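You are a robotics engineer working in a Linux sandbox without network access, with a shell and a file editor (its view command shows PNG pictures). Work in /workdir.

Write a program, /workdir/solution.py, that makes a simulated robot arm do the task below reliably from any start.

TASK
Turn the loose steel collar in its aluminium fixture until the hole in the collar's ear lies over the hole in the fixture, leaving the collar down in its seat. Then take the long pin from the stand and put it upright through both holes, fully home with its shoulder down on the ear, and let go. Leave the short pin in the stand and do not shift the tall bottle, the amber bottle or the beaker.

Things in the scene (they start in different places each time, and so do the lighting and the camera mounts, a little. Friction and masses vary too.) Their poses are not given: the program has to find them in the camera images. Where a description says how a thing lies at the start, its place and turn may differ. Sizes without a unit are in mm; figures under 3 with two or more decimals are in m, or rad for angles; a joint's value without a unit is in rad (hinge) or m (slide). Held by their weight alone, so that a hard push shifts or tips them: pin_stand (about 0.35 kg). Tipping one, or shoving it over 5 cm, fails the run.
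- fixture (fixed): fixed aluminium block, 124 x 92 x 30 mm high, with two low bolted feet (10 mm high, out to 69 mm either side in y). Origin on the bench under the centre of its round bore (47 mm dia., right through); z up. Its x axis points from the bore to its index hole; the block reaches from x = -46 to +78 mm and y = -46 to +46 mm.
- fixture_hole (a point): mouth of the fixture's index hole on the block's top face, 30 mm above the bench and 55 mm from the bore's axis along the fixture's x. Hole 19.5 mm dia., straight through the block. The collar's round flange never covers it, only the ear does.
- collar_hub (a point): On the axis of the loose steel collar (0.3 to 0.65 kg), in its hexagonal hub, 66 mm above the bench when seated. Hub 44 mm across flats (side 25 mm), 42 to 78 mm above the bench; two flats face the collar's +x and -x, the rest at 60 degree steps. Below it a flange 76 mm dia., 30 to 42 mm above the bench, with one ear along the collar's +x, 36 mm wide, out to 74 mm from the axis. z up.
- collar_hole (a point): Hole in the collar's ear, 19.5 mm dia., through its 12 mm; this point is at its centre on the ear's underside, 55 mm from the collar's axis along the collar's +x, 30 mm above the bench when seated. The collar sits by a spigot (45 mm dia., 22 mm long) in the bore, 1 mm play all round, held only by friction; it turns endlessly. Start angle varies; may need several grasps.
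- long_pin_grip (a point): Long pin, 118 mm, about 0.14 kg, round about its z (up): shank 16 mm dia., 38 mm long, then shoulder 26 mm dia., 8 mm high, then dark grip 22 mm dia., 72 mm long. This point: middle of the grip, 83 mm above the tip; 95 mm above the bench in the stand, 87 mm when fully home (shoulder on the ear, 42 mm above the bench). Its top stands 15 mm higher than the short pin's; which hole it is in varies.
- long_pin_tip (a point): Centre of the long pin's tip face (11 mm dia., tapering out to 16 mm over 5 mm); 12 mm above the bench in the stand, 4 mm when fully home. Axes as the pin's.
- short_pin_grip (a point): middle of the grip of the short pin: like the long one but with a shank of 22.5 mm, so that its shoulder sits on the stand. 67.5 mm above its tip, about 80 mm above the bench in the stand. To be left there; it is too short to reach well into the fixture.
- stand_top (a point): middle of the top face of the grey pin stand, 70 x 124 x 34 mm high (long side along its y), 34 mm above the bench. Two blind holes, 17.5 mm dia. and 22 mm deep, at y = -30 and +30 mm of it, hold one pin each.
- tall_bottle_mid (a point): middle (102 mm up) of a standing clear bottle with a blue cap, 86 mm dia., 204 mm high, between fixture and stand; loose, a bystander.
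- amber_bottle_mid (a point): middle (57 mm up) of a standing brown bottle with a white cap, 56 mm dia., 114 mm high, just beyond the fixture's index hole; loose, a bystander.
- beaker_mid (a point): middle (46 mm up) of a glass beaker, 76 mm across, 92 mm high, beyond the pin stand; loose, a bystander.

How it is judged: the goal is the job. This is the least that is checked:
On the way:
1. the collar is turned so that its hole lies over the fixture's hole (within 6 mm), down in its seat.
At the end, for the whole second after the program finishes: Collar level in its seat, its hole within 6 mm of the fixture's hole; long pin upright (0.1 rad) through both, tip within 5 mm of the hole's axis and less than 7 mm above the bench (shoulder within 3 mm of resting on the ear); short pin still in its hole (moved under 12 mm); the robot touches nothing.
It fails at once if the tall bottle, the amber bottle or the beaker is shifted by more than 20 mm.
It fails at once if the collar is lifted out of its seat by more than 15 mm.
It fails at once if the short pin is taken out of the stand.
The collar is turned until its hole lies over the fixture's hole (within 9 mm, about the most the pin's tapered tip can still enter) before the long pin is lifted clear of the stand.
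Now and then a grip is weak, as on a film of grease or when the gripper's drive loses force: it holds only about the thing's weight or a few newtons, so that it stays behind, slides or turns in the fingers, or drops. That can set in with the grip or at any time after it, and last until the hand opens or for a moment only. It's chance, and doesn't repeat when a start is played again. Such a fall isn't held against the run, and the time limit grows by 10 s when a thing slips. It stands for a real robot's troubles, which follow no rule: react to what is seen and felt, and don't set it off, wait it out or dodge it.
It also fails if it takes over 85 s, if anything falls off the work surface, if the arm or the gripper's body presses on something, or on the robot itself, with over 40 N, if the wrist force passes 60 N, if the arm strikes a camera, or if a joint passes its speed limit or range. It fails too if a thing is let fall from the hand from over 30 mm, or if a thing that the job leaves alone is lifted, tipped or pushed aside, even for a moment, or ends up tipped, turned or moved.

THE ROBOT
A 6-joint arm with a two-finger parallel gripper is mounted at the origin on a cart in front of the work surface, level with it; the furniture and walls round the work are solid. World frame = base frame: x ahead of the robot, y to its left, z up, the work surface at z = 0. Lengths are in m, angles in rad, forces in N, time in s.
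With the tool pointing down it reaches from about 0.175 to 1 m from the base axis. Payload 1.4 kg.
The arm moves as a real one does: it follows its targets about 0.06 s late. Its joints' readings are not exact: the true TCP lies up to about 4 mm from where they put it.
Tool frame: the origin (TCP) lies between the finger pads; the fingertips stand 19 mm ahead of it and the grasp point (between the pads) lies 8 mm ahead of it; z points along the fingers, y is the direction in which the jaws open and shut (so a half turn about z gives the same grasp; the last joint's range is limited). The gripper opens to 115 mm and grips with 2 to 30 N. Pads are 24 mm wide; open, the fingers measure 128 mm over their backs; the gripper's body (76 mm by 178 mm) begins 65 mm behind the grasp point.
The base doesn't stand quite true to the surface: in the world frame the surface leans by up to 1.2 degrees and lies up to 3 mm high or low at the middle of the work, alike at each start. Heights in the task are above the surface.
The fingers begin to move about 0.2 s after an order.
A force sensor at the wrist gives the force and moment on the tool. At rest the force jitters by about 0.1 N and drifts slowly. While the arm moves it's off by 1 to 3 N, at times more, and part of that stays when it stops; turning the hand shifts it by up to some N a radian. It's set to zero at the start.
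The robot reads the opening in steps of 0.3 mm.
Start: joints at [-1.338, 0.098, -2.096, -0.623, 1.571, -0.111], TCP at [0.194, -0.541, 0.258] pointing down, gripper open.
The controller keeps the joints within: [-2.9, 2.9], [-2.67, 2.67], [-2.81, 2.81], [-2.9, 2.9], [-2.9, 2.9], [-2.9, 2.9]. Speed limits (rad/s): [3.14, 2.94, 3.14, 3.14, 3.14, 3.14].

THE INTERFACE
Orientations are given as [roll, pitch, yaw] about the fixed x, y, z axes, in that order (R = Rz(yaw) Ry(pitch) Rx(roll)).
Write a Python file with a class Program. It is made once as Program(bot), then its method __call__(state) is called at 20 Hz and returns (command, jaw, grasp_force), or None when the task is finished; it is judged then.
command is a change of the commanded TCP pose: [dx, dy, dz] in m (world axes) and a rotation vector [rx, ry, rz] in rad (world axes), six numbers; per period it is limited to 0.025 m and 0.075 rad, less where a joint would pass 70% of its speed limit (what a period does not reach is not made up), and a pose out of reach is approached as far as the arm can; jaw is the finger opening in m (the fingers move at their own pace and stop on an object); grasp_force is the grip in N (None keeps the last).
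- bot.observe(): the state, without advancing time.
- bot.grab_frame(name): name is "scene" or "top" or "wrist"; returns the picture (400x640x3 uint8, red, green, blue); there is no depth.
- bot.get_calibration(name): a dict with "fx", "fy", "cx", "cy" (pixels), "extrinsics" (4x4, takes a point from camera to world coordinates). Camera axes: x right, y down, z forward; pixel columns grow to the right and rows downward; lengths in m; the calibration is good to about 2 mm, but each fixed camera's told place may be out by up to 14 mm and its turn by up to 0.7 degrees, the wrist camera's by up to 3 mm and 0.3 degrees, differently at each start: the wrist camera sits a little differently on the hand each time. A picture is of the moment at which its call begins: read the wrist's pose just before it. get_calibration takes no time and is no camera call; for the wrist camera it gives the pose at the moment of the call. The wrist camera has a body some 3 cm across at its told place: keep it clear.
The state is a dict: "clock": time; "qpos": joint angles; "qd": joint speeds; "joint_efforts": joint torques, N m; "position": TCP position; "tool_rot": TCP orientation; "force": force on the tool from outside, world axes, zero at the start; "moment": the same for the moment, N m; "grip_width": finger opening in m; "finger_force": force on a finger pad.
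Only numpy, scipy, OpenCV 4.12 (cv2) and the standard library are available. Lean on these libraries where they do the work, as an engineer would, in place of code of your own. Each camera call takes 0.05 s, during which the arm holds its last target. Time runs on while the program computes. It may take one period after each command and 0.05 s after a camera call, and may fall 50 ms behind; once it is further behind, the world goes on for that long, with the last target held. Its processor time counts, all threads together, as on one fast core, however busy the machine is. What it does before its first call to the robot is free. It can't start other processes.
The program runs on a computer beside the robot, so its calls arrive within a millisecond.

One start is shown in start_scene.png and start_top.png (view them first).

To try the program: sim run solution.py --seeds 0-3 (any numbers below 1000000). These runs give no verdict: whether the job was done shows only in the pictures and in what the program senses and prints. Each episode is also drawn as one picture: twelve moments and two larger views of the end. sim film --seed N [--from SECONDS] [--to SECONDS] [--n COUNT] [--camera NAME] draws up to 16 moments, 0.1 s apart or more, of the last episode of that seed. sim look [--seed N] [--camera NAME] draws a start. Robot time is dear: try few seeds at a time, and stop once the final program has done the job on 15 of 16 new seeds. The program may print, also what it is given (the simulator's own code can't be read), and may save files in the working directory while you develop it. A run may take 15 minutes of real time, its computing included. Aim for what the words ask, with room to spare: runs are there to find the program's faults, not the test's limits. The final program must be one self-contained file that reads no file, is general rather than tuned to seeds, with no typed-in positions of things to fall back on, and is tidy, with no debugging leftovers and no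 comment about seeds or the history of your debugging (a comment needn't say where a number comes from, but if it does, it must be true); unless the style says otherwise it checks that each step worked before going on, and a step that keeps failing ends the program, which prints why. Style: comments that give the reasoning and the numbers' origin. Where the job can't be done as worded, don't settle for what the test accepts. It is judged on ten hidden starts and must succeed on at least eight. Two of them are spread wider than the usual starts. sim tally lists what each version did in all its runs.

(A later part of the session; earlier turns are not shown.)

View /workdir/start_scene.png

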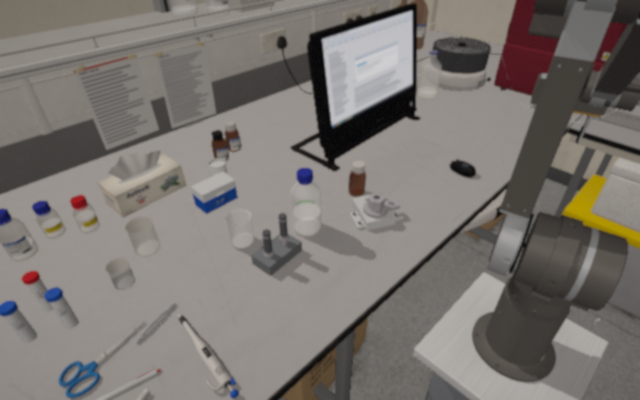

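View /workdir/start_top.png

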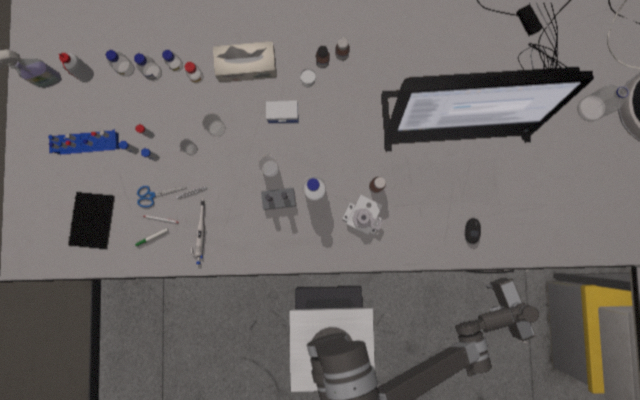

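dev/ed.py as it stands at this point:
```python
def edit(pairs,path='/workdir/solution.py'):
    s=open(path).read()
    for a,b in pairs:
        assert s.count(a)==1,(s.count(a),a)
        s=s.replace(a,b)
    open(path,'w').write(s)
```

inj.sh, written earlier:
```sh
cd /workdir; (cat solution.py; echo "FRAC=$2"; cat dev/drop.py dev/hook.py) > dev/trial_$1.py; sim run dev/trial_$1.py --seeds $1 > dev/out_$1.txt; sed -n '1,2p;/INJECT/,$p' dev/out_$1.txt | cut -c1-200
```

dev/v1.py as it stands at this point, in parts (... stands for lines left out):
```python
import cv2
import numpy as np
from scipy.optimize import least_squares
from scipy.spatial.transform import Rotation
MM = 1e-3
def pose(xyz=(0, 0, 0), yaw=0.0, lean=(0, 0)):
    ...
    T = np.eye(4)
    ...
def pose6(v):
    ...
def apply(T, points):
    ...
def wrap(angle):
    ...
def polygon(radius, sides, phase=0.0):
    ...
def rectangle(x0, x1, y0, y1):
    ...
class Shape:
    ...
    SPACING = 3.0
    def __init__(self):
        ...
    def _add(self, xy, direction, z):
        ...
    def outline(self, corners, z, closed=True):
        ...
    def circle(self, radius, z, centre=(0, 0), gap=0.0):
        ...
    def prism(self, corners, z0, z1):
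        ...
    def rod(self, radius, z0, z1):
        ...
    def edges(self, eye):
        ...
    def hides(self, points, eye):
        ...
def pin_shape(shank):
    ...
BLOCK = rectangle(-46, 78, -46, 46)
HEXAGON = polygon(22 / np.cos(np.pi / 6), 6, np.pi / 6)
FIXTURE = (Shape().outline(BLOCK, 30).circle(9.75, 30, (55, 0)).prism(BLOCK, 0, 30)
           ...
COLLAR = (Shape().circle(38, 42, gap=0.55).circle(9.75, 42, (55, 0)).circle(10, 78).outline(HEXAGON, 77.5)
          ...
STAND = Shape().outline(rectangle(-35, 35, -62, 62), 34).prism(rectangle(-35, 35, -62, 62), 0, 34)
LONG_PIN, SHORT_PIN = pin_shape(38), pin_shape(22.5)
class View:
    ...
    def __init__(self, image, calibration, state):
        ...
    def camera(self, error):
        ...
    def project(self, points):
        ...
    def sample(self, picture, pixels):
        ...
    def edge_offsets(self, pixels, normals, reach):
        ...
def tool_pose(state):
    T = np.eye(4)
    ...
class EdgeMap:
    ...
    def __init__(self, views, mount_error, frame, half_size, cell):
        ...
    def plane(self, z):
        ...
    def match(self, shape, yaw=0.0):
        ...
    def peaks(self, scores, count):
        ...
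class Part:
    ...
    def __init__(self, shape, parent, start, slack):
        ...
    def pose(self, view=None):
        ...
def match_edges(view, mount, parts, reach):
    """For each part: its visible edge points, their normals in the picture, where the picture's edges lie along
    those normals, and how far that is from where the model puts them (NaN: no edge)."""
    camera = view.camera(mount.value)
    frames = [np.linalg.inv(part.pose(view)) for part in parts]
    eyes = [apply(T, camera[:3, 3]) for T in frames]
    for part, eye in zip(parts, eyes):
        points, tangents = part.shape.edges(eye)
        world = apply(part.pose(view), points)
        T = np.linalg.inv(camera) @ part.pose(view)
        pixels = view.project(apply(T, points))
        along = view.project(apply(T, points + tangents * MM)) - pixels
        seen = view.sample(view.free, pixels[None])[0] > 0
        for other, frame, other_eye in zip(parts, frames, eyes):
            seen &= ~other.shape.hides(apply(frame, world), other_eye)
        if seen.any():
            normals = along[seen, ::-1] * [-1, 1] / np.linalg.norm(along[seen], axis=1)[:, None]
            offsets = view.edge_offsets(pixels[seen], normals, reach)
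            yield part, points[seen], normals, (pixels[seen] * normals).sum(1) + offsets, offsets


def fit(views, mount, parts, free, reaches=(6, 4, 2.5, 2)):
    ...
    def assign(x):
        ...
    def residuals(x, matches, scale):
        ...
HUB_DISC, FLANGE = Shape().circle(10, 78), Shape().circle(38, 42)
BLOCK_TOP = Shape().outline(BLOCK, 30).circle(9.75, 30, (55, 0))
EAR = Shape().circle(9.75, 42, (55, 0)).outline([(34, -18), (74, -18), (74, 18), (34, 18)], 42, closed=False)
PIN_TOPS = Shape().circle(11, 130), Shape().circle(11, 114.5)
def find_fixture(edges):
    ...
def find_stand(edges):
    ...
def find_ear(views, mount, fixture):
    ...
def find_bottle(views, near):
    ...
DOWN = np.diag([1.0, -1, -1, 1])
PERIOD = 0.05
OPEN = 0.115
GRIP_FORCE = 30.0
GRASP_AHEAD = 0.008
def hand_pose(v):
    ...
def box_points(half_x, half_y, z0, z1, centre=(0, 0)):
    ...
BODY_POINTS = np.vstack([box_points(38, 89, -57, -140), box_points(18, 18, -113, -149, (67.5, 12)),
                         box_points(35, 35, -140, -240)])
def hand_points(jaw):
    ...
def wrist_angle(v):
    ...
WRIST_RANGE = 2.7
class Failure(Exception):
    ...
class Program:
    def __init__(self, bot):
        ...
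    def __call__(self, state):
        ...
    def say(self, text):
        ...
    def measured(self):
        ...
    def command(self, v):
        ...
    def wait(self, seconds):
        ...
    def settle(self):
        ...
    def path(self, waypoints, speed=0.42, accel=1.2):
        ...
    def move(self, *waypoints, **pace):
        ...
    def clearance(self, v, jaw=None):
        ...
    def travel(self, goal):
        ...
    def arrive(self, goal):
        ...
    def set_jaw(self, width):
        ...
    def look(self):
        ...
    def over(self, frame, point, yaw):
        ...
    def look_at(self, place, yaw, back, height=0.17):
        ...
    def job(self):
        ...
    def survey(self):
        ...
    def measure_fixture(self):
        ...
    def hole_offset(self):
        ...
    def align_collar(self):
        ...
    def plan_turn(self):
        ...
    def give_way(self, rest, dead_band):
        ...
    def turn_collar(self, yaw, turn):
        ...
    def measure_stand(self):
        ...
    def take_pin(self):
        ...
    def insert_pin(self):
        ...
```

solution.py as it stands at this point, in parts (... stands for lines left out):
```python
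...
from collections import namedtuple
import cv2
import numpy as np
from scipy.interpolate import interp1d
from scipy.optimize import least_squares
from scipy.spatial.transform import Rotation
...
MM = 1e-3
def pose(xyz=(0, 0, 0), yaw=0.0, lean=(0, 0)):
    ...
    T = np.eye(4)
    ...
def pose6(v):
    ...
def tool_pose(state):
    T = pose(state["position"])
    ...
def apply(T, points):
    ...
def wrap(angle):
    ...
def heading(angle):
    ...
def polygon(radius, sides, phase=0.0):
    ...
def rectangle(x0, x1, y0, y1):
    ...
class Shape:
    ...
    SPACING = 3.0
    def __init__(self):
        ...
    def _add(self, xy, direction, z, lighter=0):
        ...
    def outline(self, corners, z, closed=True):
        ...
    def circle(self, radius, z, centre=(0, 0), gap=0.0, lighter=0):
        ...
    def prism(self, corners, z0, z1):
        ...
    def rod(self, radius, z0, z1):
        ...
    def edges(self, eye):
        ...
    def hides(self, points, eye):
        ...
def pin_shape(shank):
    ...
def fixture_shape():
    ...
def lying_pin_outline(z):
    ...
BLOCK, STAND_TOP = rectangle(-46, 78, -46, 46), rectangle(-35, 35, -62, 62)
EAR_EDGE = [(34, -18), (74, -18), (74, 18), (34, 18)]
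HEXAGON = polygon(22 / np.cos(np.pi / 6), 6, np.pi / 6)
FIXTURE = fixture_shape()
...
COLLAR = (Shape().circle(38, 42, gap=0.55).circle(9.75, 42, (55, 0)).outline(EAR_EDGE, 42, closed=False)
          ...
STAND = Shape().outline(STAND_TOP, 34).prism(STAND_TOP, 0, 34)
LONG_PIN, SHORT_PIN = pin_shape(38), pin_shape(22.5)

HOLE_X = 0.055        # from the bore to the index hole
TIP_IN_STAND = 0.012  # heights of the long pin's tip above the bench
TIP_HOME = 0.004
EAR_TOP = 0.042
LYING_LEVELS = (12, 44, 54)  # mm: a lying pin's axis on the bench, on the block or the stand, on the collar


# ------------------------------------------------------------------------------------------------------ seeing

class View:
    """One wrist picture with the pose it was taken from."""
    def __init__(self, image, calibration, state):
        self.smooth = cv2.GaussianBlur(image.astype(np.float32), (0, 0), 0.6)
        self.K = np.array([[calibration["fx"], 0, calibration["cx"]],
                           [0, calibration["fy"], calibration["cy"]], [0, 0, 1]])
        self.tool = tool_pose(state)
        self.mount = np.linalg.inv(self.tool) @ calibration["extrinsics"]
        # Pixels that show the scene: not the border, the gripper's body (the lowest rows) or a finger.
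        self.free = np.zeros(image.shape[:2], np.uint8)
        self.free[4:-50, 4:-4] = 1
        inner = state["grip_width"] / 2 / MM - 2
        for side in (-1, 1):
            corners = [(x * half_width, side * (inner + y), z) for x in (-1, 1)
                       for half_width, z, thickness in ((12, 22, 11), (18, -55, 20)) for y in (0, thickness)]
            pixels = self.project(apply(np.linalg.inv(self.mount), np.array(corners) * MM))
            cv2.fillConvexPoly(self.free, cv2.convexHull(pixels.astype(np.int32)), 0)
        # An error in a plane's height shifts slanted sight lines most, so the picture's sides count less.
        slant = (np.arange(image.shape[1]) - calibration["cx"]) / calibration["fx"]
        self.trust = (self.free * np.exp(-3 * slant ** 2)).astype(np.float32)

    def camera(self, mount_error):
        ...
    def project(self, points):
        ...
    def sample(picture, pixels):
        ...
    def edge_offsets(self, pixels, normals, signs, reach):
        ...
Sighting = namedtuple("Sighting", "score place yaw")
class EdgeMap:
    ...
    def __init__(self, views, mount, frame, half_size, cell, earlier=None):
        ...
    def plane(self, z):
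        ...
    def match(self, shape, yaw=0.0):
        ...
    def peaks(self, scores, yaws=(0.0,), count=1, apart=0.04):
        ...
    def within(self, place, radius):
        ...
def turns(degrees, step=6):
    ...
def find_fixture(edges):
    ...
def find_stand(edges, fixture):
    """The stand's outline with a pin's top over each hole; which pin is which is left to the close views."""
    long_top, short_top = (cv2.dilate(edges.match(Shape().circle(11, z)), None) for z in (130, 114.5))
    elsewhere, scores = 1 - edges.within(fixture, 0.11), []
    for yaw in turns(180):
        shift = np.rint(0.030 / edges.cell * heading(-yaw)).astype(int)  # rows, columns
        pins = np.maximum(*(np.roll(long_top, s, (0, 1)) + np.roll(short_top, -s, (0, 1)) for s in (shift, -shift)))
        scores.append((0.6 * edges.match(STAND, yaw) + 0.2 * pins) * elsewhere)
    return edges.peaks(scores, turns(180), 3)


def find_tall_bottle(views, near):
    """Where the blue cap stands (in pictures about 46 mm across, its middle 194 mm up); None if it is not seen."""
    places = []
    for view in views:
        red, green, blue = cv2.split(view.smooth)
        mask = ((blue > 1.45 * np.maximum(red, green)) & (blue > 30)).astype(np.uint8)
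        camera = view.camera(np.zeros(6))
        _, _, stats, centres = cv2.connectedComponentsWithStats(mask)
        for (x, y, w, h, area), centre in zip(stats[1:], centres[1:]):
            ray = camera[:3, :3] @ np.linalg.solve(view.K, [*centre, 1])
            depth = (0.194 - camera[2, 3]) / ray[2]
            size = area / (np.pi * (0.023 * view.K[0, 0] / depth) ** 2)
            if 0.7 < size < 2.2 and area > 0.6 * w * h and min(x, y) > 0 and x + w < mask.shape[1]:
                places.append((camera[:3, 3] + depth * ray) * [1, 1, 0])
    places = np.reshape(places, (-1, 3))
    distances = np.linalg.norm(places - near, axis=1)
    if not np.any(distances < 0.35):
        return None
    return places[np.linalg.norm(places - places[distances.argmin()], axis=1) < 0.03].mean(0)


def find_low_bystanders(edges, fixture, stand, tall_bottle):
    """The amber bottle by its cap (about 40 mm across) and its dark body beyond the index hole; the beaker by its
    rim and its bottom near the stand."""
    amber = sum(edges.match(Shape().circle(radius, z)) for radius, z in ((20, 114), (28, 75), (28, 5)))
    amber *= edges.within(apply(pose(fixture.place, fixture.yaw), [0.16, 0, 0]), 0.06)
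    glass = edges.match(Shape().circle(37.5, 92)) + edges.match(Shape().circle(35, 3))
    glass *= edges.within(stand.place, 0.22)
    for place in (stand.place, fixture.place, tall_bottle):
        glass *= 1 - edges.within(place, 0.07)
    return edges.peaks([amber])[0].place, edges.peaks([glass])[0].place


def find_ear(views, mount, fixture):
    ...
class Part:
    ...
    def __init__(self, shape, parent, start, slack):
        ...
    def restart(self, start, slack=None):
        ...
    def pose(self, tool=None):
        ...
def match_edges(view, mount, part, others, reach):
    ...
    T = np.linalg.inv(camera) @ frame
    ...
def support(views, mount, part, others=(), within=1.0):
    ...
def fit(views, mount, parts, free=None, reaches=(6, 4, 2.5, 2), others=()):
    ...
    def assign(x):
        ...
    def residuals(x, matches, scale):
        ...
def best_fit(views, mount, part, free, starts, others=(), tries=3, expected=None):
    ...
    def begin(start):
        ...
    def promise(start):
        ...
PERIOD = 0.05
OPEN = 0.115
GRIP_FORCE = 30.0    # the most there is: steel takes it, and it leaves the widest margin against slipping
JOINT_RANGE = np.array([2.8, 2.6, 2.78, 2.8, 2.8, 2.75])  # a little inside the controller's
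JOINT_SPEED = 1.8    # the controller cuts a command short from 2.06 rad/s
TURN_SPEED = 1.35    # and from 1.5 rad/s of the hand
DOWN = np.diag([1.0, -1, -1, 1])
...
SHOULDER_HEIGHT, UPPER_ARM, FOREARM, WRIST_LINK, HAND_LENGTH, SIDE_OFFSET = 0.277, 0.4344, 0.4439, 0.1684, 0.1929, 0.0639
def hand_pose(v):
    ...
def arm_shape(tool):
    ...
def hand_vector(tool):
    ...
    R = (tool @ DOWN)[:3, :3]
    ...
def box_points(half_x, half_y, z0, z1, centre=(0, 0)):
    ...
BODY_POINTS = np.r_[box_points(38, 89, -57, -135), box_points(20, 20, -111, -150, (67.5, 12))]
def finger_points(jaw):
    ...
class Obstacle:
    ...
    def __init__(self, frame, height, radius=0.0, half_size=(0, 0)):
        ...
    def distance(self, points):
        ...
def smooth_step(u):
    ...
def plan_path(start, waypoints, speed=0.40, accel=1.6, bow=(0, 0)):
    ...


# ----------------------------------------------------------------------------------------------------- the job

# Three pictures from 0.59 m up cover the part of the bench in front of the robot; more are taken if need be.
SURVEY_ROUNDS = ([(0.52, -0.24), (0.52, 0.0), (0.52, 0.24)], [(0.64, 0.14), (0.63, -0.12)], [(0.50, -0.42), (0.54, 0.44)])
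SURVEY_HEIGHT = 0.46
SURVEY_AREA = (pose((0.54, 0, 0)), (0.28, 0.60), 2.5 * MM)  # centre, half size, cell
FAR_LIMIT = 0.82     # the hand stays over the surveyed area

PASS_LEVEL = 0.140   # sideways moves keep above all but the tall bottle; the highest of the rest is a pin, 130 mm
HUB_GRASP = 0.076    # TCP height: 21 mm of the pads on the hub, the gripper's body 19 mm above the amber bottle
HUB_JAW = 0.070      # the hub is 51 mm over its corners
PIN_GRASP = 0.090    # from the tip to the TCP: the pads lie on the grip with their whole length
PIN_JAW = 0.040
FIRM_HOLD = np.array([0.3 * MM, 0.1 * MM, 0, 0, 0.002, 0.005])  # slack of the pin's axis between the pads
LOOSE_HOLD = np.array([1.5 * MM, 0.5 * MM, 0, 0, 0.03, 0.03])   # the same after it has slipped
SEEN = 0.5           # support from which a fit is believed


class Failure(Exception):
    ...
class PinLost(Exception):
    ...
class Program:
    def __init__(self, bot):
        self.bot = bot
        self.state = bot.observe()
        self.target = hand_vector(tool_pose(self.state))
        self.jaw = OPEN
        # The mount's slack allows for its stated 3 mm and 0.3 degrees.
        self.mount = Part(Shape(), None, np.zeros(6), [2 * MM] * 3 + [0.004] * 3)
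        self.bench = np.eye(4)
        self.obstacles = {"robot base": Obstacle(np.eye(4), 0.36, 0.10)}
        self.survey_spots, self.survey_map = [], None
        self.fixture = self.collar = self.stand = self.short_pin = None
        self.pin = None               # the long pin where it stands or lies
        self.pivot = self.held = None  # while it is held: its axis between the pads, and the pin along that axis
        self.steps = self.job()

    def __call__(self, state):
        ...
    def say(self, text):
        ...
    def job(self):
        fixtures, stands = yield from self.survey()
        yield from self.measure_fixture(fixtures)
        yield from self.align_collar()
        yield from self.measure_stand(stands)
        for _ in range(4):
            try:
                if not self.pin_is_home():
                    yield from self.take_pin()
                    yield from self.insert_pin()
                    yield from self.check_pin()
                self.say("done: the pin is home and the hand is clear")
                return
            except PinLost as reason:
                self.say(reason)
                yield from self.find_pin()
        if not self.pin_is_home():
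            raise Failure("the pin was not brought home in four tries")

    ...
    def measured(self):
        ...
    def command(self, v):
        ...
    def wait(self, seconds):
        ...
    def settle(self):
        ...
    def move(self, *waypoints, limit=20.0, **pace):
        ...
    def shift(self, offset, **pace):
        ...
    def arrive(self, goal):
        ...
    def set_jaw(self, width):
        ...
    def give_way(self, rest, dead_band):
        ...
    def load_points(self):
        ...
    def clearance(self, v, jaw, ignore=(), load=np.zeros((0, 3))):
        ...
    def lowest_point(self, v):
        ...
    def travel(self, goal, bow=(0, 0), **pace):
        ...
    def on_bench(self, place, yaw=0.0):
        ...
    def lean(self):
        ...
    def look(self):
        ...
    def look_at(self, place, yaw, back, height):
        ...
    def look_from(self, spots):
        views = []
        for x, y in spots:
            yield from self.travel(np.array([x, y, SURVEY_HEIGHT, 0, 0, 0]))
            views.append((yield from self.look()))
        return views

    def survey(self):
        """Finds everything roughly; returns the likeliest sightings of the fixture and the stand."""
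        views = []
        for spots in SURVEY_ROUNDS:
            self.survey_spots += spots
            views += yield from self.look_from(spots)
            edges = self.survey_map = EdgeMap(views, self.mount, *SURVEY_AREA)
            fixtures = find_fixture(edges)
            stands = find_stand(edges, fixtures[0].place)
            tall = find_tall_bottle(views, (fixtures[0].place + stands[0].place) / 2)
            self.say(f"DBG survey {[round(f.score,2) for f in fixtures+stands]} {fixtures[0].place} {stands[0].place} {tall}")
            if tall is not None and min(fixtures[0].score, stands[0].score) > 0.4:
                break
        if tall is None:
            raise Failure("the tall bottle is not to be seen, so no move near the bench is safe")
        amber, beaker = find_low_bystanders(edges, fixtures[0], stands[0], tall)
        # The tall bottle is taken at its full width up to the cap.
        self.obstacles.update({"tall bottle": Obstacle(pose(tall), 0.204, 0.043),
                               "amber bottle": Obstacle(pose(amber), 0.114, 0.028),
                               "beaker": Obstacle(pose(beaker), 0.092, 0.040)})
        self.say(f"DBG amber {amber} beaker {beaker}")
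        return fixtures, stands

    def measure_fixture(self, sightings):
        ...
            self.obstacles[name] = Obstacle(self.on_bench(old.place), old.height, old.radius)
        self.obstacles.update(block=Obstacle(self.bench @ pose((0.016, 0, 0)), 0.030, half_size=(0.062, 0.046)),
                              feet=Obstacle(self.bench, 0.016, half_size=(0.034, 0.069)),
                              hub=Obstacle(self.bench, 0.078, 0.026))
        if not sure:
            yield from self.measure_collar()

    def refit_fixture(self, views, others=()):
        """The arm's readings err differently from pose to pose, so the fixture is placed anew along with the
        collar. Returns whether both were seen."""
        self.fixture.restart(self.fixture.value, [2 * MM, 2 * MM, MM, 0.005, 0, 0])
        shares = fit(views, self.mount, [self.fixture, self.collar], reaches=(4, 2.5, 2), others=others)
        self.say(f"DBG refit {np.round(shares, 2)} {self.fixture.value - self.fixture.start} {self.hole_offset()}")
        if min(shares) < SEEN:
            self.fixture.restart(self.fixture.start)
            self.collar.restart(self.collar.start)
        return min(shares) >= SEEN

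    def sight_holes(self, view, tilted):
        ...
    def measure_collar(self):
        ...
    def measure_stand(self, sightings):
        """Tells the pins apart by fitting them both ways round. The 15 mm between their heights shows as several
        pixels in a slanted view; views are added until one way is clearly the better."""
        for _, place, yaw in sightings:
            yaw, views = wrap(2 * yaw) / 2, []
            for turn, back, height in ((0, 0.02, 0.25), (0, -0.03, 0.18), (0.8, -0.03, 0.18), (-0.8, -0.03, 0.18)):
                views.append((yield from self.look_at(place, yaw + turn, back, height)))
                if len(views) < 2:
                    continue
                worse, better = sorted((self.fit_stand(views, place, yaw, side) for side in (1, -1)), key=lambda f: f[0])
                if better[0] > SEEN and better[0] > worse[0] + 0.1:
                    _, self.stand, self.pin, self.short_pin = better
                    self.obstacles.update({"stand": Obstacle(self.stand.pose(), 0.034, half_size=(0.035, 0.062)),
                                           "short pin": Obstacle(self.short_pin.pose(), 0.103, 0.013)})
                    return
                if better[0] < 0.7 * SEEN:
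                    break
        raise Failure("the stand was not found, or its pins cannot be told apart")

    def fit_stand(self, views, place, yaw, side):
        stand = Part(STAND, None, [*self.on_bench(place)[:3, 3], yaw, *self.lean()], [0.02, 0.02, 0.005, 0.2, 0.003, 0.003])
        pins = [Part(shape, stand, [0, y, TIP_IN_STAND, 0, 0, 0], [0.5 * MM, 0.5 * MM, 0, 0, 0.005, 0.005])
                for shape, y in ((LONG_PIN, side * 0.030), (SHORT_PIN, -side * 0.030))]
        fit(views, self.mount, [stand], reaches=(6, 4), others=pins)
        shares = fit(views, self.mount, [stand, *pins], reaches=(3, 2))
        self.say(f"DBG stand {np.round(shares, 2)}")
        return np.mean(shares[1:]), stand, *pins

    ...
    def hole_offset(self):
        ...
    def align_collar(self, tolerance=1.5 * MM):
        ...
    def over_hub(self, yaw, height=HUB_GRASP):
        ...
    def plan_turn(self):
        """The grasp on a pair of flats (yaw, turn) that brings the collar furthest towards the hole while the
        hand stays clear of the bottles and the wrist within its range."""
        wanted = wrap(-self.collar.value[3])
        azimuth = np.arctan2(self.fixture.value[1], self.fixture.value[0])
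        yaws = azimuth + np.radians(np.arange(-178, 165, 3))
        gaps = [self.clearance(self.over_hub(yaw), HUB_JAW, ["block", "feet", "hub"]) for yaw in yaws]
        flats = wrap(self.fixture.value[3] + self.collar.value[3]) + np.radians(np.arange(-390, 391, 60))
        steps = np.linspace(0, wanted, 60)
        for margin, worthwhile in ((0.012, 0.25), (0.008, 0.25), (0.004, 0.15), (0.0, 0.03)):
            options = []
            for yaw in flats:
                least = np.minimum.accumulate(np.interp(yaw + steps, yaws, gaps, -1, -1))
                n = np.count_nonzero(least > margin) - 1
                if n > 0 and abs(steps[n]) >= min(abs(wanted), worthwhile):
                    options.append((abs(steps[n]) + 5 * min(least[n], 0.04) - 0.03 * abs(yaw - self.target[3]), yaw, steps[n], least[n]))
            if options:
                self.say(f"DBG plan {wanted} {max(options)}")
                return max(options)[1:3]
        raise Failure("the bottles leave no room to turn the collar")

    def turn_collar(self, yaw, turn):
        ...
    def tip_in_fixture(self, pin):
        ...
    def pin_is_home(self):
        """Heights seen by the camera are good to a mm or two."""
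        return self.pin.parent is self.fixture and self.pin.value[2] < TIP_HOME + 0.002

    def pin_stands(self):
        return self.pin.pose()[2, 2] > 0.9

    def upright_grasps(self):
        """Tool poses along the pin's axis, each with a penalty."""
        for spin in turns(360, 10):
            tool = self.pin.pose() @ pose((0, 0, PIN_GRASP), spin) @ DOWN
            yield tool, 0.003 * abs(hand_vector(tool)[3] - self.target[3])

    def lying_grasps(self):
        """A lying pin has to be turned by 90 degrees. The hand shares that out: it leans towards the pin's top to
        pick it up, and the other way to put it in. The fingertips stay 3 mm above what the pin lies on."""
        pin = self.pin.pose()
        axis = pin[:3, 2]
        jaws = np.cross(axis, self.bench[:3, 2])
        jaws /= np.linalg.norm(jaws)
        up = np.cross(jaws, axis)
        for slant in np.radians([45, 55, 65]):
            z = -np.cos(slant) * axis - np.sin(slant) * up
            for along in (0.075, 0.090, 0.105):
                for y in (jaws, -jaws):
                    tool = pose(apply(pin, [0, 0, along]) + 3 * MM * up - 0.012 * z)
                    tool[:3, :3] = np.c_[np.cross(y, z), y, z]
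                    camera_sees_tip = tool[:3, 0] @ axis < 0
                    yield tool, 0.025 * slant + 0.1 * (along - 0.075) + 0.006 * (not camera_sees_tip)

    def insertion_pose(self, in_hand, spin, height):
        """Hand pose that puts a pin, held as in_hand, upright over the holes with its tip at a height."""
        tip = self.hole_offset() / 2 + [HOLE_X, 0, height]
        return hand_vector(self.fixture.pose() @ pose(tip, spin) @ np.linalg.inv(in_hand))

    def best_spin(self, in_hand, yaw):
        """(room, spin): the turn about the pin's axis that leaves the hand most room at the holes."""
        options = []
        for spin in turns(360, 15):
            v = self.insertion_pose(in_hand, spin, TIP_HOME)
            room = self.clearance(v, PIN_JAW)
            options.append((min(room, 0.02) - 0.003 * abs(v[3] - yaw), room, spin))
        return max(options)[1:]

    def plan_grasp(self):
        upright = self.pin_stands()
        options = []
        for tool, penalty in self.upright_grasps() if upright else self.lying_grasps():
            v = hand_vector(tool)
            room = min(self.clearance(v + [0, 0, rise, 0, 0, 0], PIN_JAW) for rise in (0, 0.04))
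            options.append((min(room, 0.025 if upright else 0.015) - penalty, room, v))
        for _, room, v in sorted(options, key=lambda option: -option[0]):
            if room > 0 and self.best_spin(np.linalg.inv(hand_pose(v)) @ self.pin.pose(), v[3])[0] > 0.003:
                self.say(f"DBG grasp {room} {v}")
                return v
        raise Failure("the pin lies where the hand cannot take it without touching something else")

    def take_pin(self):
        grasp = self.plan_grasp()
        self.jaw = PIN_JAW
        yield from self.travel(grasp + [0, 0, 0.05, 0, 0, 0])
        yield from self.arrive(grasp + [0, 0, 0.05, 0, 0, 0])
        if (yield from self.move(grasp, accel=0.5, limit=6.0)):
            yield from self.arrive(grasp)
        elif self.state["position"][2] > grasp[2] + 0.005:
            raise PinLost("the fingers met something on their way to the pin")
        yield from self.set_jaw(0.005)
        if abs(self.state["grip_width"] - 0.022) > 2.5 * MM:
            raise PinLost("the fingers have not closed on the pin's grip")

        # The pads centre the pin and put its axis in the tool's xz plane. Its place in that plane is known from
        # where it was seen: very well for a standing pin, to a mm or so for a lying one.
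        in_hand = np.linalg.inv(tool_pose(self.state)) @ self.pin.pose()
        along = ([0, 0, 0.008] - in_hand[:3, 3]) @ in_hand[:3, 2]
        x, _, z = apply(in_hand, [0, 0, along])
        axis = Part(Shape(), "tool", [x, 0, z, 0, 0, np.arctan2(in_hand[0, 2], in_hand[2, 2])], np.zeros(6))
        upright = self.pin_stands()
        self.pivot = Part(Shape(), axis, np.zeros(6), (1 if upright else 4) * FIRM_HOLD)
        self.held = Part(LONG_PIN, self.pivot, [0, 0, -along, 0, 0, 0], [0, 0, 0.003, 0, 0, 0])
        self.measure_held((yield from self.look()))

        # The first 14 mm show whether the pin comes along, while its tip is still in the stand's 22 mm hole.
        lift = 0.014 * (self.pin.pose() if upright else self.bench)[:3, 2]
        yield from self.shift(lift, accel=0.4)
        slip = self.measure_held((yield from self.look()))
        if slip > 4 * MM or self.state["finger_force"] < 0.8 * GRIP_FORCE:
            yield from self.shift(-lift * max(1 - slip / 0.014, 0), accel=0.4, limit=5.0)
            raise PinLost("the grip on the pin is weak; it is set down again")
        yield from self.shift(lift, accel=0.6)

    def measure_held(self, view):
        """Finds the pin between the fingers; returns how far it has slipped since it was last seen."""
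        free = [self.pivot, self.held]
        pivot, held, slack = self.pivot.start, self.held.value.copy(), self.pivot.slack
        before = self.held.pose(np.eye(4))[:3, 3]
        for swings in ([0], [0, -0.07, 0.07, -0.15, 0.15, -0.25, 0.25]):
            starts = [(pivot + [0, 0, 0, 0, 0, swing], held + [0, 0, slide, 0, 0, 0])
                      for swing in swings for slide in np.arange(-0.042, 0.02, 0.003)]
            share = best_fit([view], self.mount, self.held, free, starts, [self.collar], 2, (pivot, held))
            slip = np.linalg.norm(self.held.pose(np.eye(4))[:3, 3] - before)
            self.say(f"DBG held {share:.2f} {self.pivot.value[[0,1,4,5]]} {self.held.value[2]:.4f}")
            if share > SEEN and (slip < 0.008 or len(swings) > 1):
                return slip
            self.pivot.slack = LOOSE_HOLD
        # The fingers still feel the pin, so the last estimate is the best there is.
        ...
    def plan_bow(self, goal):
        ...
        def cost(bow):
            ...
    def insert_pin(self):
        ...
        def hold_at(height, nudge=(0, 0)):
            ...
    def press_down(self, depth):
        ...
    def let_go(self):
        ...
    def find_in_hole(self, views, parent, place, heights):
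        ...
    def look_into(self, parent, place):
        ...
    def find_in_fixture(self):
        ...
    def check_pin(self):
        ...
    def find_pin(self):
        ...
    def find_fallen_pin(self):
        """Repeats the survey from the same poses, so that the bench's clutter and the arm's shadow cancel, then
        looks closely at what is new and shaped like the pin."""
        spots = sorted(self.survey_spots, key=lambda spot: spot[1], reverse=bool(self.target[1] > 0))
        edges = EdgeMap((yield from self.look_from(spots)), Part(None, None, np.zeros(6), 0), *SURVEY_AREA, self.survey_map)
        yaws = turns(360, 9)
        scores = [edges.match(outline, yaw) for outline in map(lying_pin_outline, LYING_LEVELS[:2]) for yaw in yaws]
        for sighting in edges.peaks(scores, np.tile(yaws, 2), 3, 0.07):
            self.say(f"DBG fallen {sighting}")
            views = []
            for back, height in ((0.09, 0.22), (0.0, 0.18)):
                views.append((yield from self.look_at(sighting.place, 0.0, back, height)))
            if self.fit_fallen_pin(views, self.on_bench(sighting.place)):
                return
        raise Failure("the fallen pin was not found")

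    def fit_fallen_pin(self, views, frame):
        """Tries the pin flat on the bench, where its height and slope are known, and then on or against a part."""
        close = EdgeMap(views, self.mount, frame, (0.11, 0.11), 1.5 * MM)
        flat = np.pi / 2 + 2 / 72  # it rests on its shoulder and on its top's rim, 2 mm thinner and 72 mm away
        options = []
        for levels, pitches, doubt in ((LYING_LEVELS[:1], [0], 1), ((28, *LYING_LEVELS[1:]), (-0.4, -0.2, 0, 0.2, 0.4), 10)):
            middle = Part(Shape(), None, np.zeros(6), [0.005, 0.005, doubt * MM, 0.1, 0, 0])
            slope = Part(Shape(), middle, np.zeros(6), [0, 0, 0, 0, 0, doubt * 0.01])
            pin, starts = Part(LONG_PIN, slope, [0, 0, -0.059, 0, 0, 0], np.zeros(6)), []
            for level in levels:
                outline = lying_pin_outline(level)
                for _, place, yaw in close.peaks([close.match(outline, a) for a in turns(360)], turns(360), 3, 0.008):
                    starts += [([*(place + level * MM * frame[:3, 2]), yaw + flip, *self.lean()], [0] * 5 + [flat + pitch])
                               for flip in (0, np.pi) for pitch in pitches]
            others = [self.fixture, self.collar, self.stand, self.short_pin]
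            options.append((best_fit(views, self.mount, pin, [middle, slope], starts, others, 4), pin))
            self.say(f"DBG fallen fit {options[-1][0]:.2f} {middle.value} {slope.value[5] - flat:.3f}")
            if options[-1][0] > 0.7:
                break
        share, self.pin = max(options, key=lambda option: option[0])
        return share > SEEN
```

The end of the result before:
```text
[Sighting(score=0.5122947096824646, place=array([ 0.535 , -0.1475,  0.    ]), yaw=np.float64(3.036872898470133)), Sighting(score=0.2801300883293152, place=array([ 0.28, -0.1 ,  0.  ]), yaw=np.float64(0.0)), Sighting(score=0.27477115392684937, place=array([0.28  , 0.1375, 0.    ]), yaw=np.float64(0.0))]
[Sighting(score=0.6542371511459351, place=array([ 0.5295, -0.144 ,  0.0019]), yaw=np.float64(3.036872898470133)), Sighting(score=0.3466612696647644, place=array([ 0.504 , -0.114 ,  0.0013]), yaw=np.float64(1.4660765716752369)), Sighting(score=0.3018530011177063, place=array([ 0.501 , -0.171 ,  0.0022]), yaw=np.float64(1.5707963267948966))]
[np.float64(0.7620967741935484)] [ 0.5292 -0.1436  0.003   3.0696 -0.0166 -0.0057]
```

```bash
cd /workdir/dev; python3 - <<'E'
from ed import edit
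s=open('/workdir/solution.py').read()
def between(a,b): return s[s.index(a):s.index(b,s.index(a))]
edit([
("self.free[4:-50, 4:-4]","self.free[4:-58, 4:-4]"),
("def find_tall_bottle(views, near):","def find_tall_bottle(views, mount, near):"),
("camera = view.camera(np.zeros(6))","camera = view.camera(mount.value)"),
("def find_low_bystanders(edges, fixture, stand, tall_bottle):","def find_low_bystanders(edges, fixture, stand, tall_bottle):"),
("SURVEY_AREA = (pose((0.54, 0, 0)), (0.28, 0.60), 2.5 * MM)  # centre, half size, cell","SURVEY_CENTRE, SURVEY_HALF_SIZE = np.array([0.54, 0, 0]), (0.28, 0.60)"),
("self.survey_spots, self.survey_map = [], None","self.survey_spots, self.survey_views = [], []"),
('''        fixtures, stands = yield from self.survey()
        yield from self.measure_fixture(fixtures)
''','''        fixtures, stands = yield from self.survey()
        self.place_bystanders(fixtures[0], stands[0])
        fixture = yield from self.measure_fixture(fixtures)
        self.place_bystanders(fixture, stands[0])  # again: the camera's mounting error shifted them by some mm
'''),
(between('    def survey(self)','    def refit_fixture'),'''    def survey_map(self, views, earlier=None):
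        return EdgeMap(views, self.mount, self.on_bench(SURVEY_CENTRE), SURVEY_HALF_SIZE, 2.5 * MM, earlier)

    def close_map(self, views, place):
        return EdgeMap(views, self.mount, self.on_bench(place), (0.11, 0.11), 1.5 * MM)

    def survey(self):
        """Returns the likeliest sightings of the fixture and of the stand. The real things score above 0.5,
        clutter about 0.3."""
        for spots in SURVEY_ROUNDS:
            self.survey_spots += spots
            self.survey_views += yield from self.look_from(spots)
            edges = self.survey_map(self.survey_views)
            fixtures = find_fixture(edges)
            stands = find_stand(edges, fixtures[0].place)
            tall = find_tall_bottle(self.survey_views, self.mount, (fixtures[0].place + stands[0].place) / 2)
            self.say(f"DBG survey {[round(f.score,2) for f in fixtures+stands]} {fixtures[0].place} {stands[0].place} {tall}")
            if tall is not None and min(fixtures[0].score, stands[0].score) > 0.4:
                break
        return fixtures, stands

    def place_bystanders(self, fixture, stand):
        tall = find_tall_bottle(self.survey_views, self.mount, (fixture.place + stand.place) / 2)
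        if tall is None:
            raise Failure("the tall bottle is not to be seen, so no move near the bench is safe")
        amber, beaker = find_low_bystanders(self.survey_map(self.survey_views), fixture, stand, tall)
        # The bottles are taken at their full width right up to the caps.
        self.obstacles.update({"tall bottle": Obstacle(self.on_bench(tall), 0.204, 0.043),
                               "amber bottle": Obstacle(self.on_bench(amber), 0.114, 0.028),
                               "beaker": Obstacle(self.on_bench(beaker), 0.092, 0.040)})

    def measure_fixture(self, sightings):
        """Views from two heights and three turns of the hand tell the camera's mounting error from the fixture's
        place: the one turns with the hand, the other does not. Returns the sighting that proved right."""
        for sighting in sightings:
            views = []
            for turn, back, height in ((0, 0.03, 0.28), (0.8, 0.02, 0.18), (-0.8, 0.02, 0.18)):
                views.append((yield from self.look_at(sighting.place, turn, back, height)))
            _, place, yaw = find_fixture(self.close_map(views, sighting.place))[0]
            self.fixture = Part(FIXTURE, None, [*place, yaw, 0, 0], [0.02, 0.02, 0.01, 0.2, 0.015, 0.015])
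            self.collar = Part(COLLAR, self.fixture, np.zeros(6), [MM, MM, 0, 0.2, 0, 0])
            parts = [self.fixture, self.collar]
            for reaches in ((8, 6, 4), (4, 2.5, 2, 2)):
                angle, sure = find_ear(views, self.mount, self.fixture)
                self.collar.restart([0, 0, 0, angle, 0, 0])
                shares = fit(views, self.mount, parts, parts + [self.mount], reaches)
            self.say(f"DBG fixture {np.round(shares, 2)} {self.fixture.value} {self.collar.value[3]:.2f} {self.mount.value}")
            if min(shares) > SEEN:
                break
            self.mount.restart(np.zeros(6))
        else:
            raise Failure("the fixture was not found")
        self.bench = self.fixture.pose()
        self.obstacles.update(block=Obstacle(self.bench @ pose((0.016, 0, 0)), 0.030, half_size=(0.062, 0.046)),
                              feet=Obstacle(self.bench, 0.016, half_size=(0.034, 0.069)),
                              hub=Obstacle(self.bench, 0.078, 0.026))
        if not sure:
            yield from self.measure_collar()
        return sighting

'''),
('''                worse, better = sorted((self.fit_stand(views, place, yaw, side) for side in (1, -1)), key=lambda f: f[0])
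''','''                close = find_stand(self.close_map(views, place), self.fixture.value[:3])[0]
                worse, better = sorted((self.fit_stand(views, close, side) for side in (1, -1)), key=lambda f: f[0])
'''),
("                if better[0] < 0.7 * SEEN:\n","                if close.score < 0.35:\n"),
('''    def fit_stand(self, views, place, yaw, side):
        stand = Part(STAND, None, [*self.on_bench(place)[:3, 3], yaw, *self.lean()], [0.02, 0.02, 0.005, 0.2, 0.003, 0.003])
''','''    def fit_stand(self, views, sighting, side):
        """(the pins' support, stand, long pin, short pin) with the long pin on one side of the stand."""
        stand = Part(STAND, None, [*sighting.place, sighting.yaw, *self.lean()], [0.02, 0.02, 0.005, 0.2, 0.003, 0.003])
'''),
("    return edges.peaks(scores, turns(180), 3)","    return edges.peaks(scores, turns(180), 2)"),
(between('    def upright_grasps','    def insertion_pose'),'''    def upright_grasps(self):
        """Tool poses along the pin's axis, each with a penalty."""
        for spin in turns(360, 10):
            tool = self.pin.pose() @ pose((0, 0, PIN_GRASP), spin) @ DOWN
            yield tool, 0.003 * abs(hand_vector(tool)[3] - self.target[3])

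    def lying_grasps(self, pin, slants):
        """Tool poses, each with a penalty, at slants (degrees) to a lying pin's axis, the hand leaning towards
        the pin's top. The fingertips stay about 3 mm above what the pin lies on."""
        axis = pin[:3, 2]
        jaws = np.cross(axis, self.bench[:3, 2])
        jaws /= np.linalg.norm(jaws)
        up = np.cross(jaws, axis)
        for slant in np.radians(slants):
            z = -np.cos(slant) * axis - np.sin(slant) * up
            for along in (0.075, 0.090, 0.105, 0.062):
                for y in (jaws, -jaws):
                    tool = pose(apply(pin, [0, 0, along]) + 3 * MM * up - 0.012 * z)
                    tool[:3, :3] = np.c_[np.cross(y, z), y, z]
                    camera_sees_tip = tool[:3, 0] @ axis < 0
                    yield tool, 0.025 * slant + 0.1 * abs(along - 0.08) + 0.006 * (not camera_sees_tip)

    def free_grasps(self, grasps, enough, least=0.0):
        """Of tool poses with penalties, those with more than the least room on the last 40 mm down, best first.
        Room beyond enough earns nothing."""
        options = []
        for tool, penalty in grasps:
            v = hand_vector(tool)
            room = min(self.clearance(v + [0, 0, rise, 0, 0, 0], PIN_JAW) for rise in (0, 0.04))
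            if room > least:
                options.append((penalty - min(room, enough), v))
        return [v for _, v in sorted(options, key=lambda option: option[0])]

'''),
(between('    def plan_grasp','        yield from self.travel(grasp +'),'''    def plan_grasp(self):
        """A grasp with which the pin can also be put in, or None. A lying pin has to be turned by 90 degrees; the
        hand shares that out by leaning one way to pick it up and the other way to put it in."""
        if self.pin_stands():
            grasps = self.free_grasps(self.upright_grasps(), 0.025)
        else:
            grasps = self.free_grasps(self.lying_grasps(self.pin.pose(), (45, 55, 65)), 0.015)
        for v in grasps:
            if self.best_spin(np.linalg.inv(hand_pose(v)) @ self.pin.pose(), v[3])[0] > 0.003:
                return v
        return None

    def take_pin(self):
        grasp = self.plan_grasp()
        if grasp is None and not self.pin_stands():
            yield from self.move_pin_to_free_place()
            grasp = self.plan_grasp()
        if grasp is None:
            raise Failure("there is no room for the hand to take the pin and put it in")
        yield from self.lift_pin(grasp)

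    def move_pin_to_free_place(self):
        """An upright hand needs less room than a leaning one, so it first lays the pin where there is more."""
        grasps = self.free_grasps(self.lying_grasps(self.pin.pose(), (90, 75, 105)), 0.012)
        if not grasps:
            raise Failure("the pin lies where the hand cannot take it without touching something else")
        grasp, lying = grasps[0], self.pin.pose()
        in_hand = np.linalg.inv(hand_pose(grasp)) @ lying
        spots = [(SURVEY_CENTRE + [x, y, 0], yaw) for x in np.linspace(-0.09, 0.06, 4)
                 for y in np.linspace(-0.3, 0.3, 13) for yaw in turns(360, 45)]
        now = np.arctan2(lying[1, 2], lying[0, 2])
        for place, yaw in sorted(spots, key=lambda s: np.linalg.norm(s[0][:2] - grasp[:2]) + 0.2 * abs(wrap(s[1] - now))):
            # The pin keeps its turn about its own axis and its slope is that of a pin flat on the bench.
            pin = self.on_bench(place, yaw) @ pose((-0.059, 0, 0.014), 0, (0, LYING_PITCH))
            up = lying[:3, :3].T @ self.bench[:3, 2]
            pin = pin @ pose(yaw=np.pi - np.arctan2(up[1], up[0]))
            down = hand_vector(pin @ np.linalg.inv(in_hand))
            points = apply(pin, box_points(9, 9, 0, 118))
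            if (min(o.distance(points).min() for o in self.obstacles.values()) > 0.03
                    and self.clearance(down, PIN_JAW) > 0.012
                    and self.free_grasps(self.lying_grasps(pin, [45]), 0.015, 0.015)):
                break
        else:
            raise Failure("there is no free place to lay the pin")
        self.say("the pin lies awkwardly; moving it first")
        yield from self.lift_pin(grasp)
        yield from self.travel(down + [0, 0, 0.02, 0, 0, 0], speed=0.33, accel=1.2)
        yield from self.move(down - [0, 0, 0.003, 0, 0, 0], speed=0.04, limit=4.0)
        yield from self.let_go()
        if not (yield from self.measure_fallen_pin(place)):
            raise PinLost("the pin has not stayed where it was laid")

    def lift_pin(self, grasp):
        self.say(f"DBG grasp {grasp}")
        self.jaw = PIN_JAW
'''),
(s[s.index('        edges = EdgeMap((yield from self.look_from(spots))'):s.index('        options = []\n        for levels')],
'''        edges = self.survey_map((yield from self.look_from(spots)), self.survey_map(self.survey_views))
        yaws = turns(360, 9)
        scores = [edges.match(outline, yaw) for outline in map(lying_pin_outline, LYING_LEVELS[:2]) for yaw in yaws]
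        for sighting in edges.peaks(scores, np.tile(yaws, 2), 3, 0.07):
            self.say(f"DBG fallen {sighting}")
            if (yield from self.measure_fallen_pin(sighting.place)):
                return
        raise Failure("the fallen pin was not found")

    def measure_fallen_pin(self, near):
        """Tries the pin flat on the bench, where its height and slope are known, and then on or against a part.
        Sets self.pin and returns whether it was seen."""
        views = []
        for back, height in ((0.09, 0.22), (0.0, 0.18)):
            views.append((yield from self.look_at(near, self.target[3], back, height)))
        close = self.close_map(views, near)
'''),
("level * MM * frame[:3, 2])","level * MM * self.bench[:3, 2])"),
("[flat + pitch])","[LYING_PITCH + pitch])"),
("slope.value[5] - flat","slope.value[5] - LYING_PITCH"),
("if options[-1][0] > 0.7:","if options[-1][0] > 0.65:"),
("LYING_LEVELS = ","LYING_PITCH = np.pi / 2 + 2 / 72  # a lying pin rests on its shoulder and on its top, 2 mm thinner and 72 mm away\nLYING_LEVELS = "),
("PIN_JAW = 0.040","PIN_JAW = 0.036      # 7 mm to each side of the grip"),
])
E
bash inj.sh 56 0.2; bash inj.sh 55 0.4;  bash inj.sh 57 0.9
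```

```text
seed 56: ran (55.0 s, 4.4 s of it while the program computed)
  peaks (forces smoothed over 0.04 s; joint_speed as a share of its limit): {'wrist_N': 8.15, 'joint_speed': 0.45}
    INJECT drop at 26.3833 [ 0.4902 -0.0997  0.226 ]
     27.0 s  the fingers have closed on nothing
     31.8 s  DBG fallen Sighting(score=0.644091010093689, place=array([ 0.45  ,  0.1   , -0.0025]), yaw=1.7278759594743862)
     36.0 s  DBG fallen fit 0.69 [ 0.451   0.0982  0.0106  1.6933 -0.0159 -0.0059] -0.005
     36.0 s  DBG grasp [ 0.4479  0.1229  0.0211 -1.45   -0.8181 -0.1037]
     41.6 s  DBG held 0.65 [-0.0007 -0.0002  0.0056  0.0066] -0.0779
     42.1 s  DBG held 0.64 [ 0.0008 -0.0002  0.0001 -0.0246] -0.0775
     45.4 s  DBG held 0.65 [ 0.0006 -0.0002 -0.0002 -0.0245] -0.0775
     46.4 s  DBG held 0.68 [ 0.0007 -0.0002  0.0006 -0.023 ] -0.0775
     46.4 s  DBG sight [0.66 0.55] [ 0.0002 -0.0011 -0.0008  0.      0.      0.    ]
     49.3 s  DBG held 0.68 [ 0.0004 -0.0001  0.0049 -0.0152] -0.0773
     49.3 s  DBG pressed True [ 0.0012 -0.0003  0.0041] 0.0010
     53.1 s  DBG refit [0.76 0.85] [ 0.0002 -0.     -0.0003 -0.0009  0.      0.    ] [0.0001 0.0002 0.    ]
     53.1 s  DBG in hole 0.8159722222222222 [0.056  0.0011 0.003  0.     0.002  0.0072]
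     53.1 s  done: the pin is home and the hand is clear
    data/r_6229_1799216033.pk
seed 56 drawn, picture: /workdir/pics/film_37_56.png
1 run
seed 55: ran (68.88 s, 4.53 s of it while the program computed)
  peaks (forces smoothed over 0.04 s; joint_speed as a share of its limit): {'wrist_N': 19.34, 'joint_speed': 0.48}
    INJECT drop at 27.3083 [0.665  0.0378 0.2304]
     27.9 s  the fingers have closed on nothing
     32.8 s  DBG fallen Sighting(score=0.6662248373031616, place=array([ 0.6774, -0.1374,  0.0071]), yaw=4.71238898038469)
     36.7 s  DBG fallen fit 0.69 [ 0.677  -0.1385  0.018   4.7378 -0.0244 -0.0157] 0.005
     38.1 s  DBG refit [0.7  0.84] [-0.0001 -0.0001 -0.0001 -0.0006  0.      0.    ] [0.001 0.    0.   ]
     38.1 s  the holes are 1.0 mm apart after 0 grasp(s)
     38.1 s  the pin lies awkwardly; moving it first
     38.1 s  DBG grasp [ 0.6768 -0.1416  0.033   1.5965  0.0085 -0.0149]
     43.4 s  DBG held 0.72 [ 0.0002  0.0002  0.0006 -0.018 ] -0.0622
     44.0 s  DBG held 0.80 [-0.0006  0.0002 -0.0007 -0.0091] -0.0626
     50.7 s  DBG fallen fit 0.70 [ 0.4514 -0.3017  0.0198  4.7083 -0.0244 -0.0157] -0.006
     50.7 s  DBG grasp [ 0.4511 -0.3261  0.0313  1.5734  0.7827 -0.0155]
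     55.2 s  DBG held 0.71 [-0.0001  0.     -0.0034  0.003 ] -0.0765
     55.8 s  DBG held 0.68 [ 0.0001  0.0001 -0.0034 -0.0008] -0.0765
     59.0 s  DBG held 0.72 [-0.0005  0.0002 -0.0046  0.0067] -0.0765
     60.0 s  DBG held 0.69 [-0.0005  0.0002 -0.0032  0.0051] -0.0765
     60.0 s  DBG sight [0.69 0.45] [ 0.0015  0.0019 -0.0012  0.      0.      0.    ]
     63.2 s  DBG held 0.63 [-0.0006  0.0002 -0.0059  0.014 ] -0.0765
     63.2 s  DBG pressed True [0.0009 0.0004 0.0035] 0.0009
     67.0 s  DBG refit [0.72 0.78] [ 0.0005 -0.0004  0.0002  0.0008  0.      0.    ] [0.0009 0.     0.    ]
     67.0 s  DBG in hole 0.7671232876712328 [ 0.0547 -0.001   0.0031  0.      0.0001  0.0157]
     67.0 s  done: the pin is home and the hand is clear
    data/r_586_1799216100.pk
seed 55 drawn, picture: /workdir/pics/film_38_55.png
1 run
seed 57: ran (46.23 s, 4.13 s of it while the program computed)
  peaks (forces smoothed over 0.04 s; joint_speed as a share of its limit): {'wrist_N': 4.06, 'joint_speed': 0.45}
    INJECT drop at 25.7 [0.6242 0.2039 0.228 ]
     26.3 s  the fingers have closed on nothing
     29.6 s  DBG refit [0.73 0.87] [ 0.0006 -0.0003  0.0001  0.0005  0.      0.    ] [0.0004 0.0029 0.    ]
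     29.6 s  DBG in hole 0.10774410774410774 [ 0.0554 -0.0001  0.0058  0.     -0.02    0.0054]
     34.2 s  DBG fallen Sighting(score=0.7448561191558838, place=array([0.615 , 0.14  , 0.0008]), yaw=4.39822971502571)
     38.5 s  DBG fallen fit 0.74 [ 0.6141  0.1427  0.013   4.4085 -0.0183 -0.0131] -0.001
     39.8 s  DBG refit [0.75 0.84] [-0.0005  0.0003 -0.0001 -0.0001  0.      0.    ] [0.0009 0.0029 0.    ]
     39.8 s  DBG plan -0.04176160845641741 (0.2304715936031283, 0.3763338284429706, -0.04176160845641741, 0.05174193271084328)
     42.8 s  DBG turned 0.043722 29.960146844387054 [-0.0474  0.4448 -0.374 ] [0. 0. 0. 0. 0. 0.]
     44.8 s  DBG refit [0.76 0.89] [-0.0001 -0.     -0.0001 -0.0003  0.      0.    ] [0.001 0.001 0.   ]
     44.8 s  the holes are 1.4 mm apart after 1 grasp(s)
     44.8 s  giving up: the pin lies where the hand cannot take it without touching something else
    data/r_4535_1799216178.pk
seed 57 drawn, picture: /workdir/pics/film_39_57.png
1 run
```

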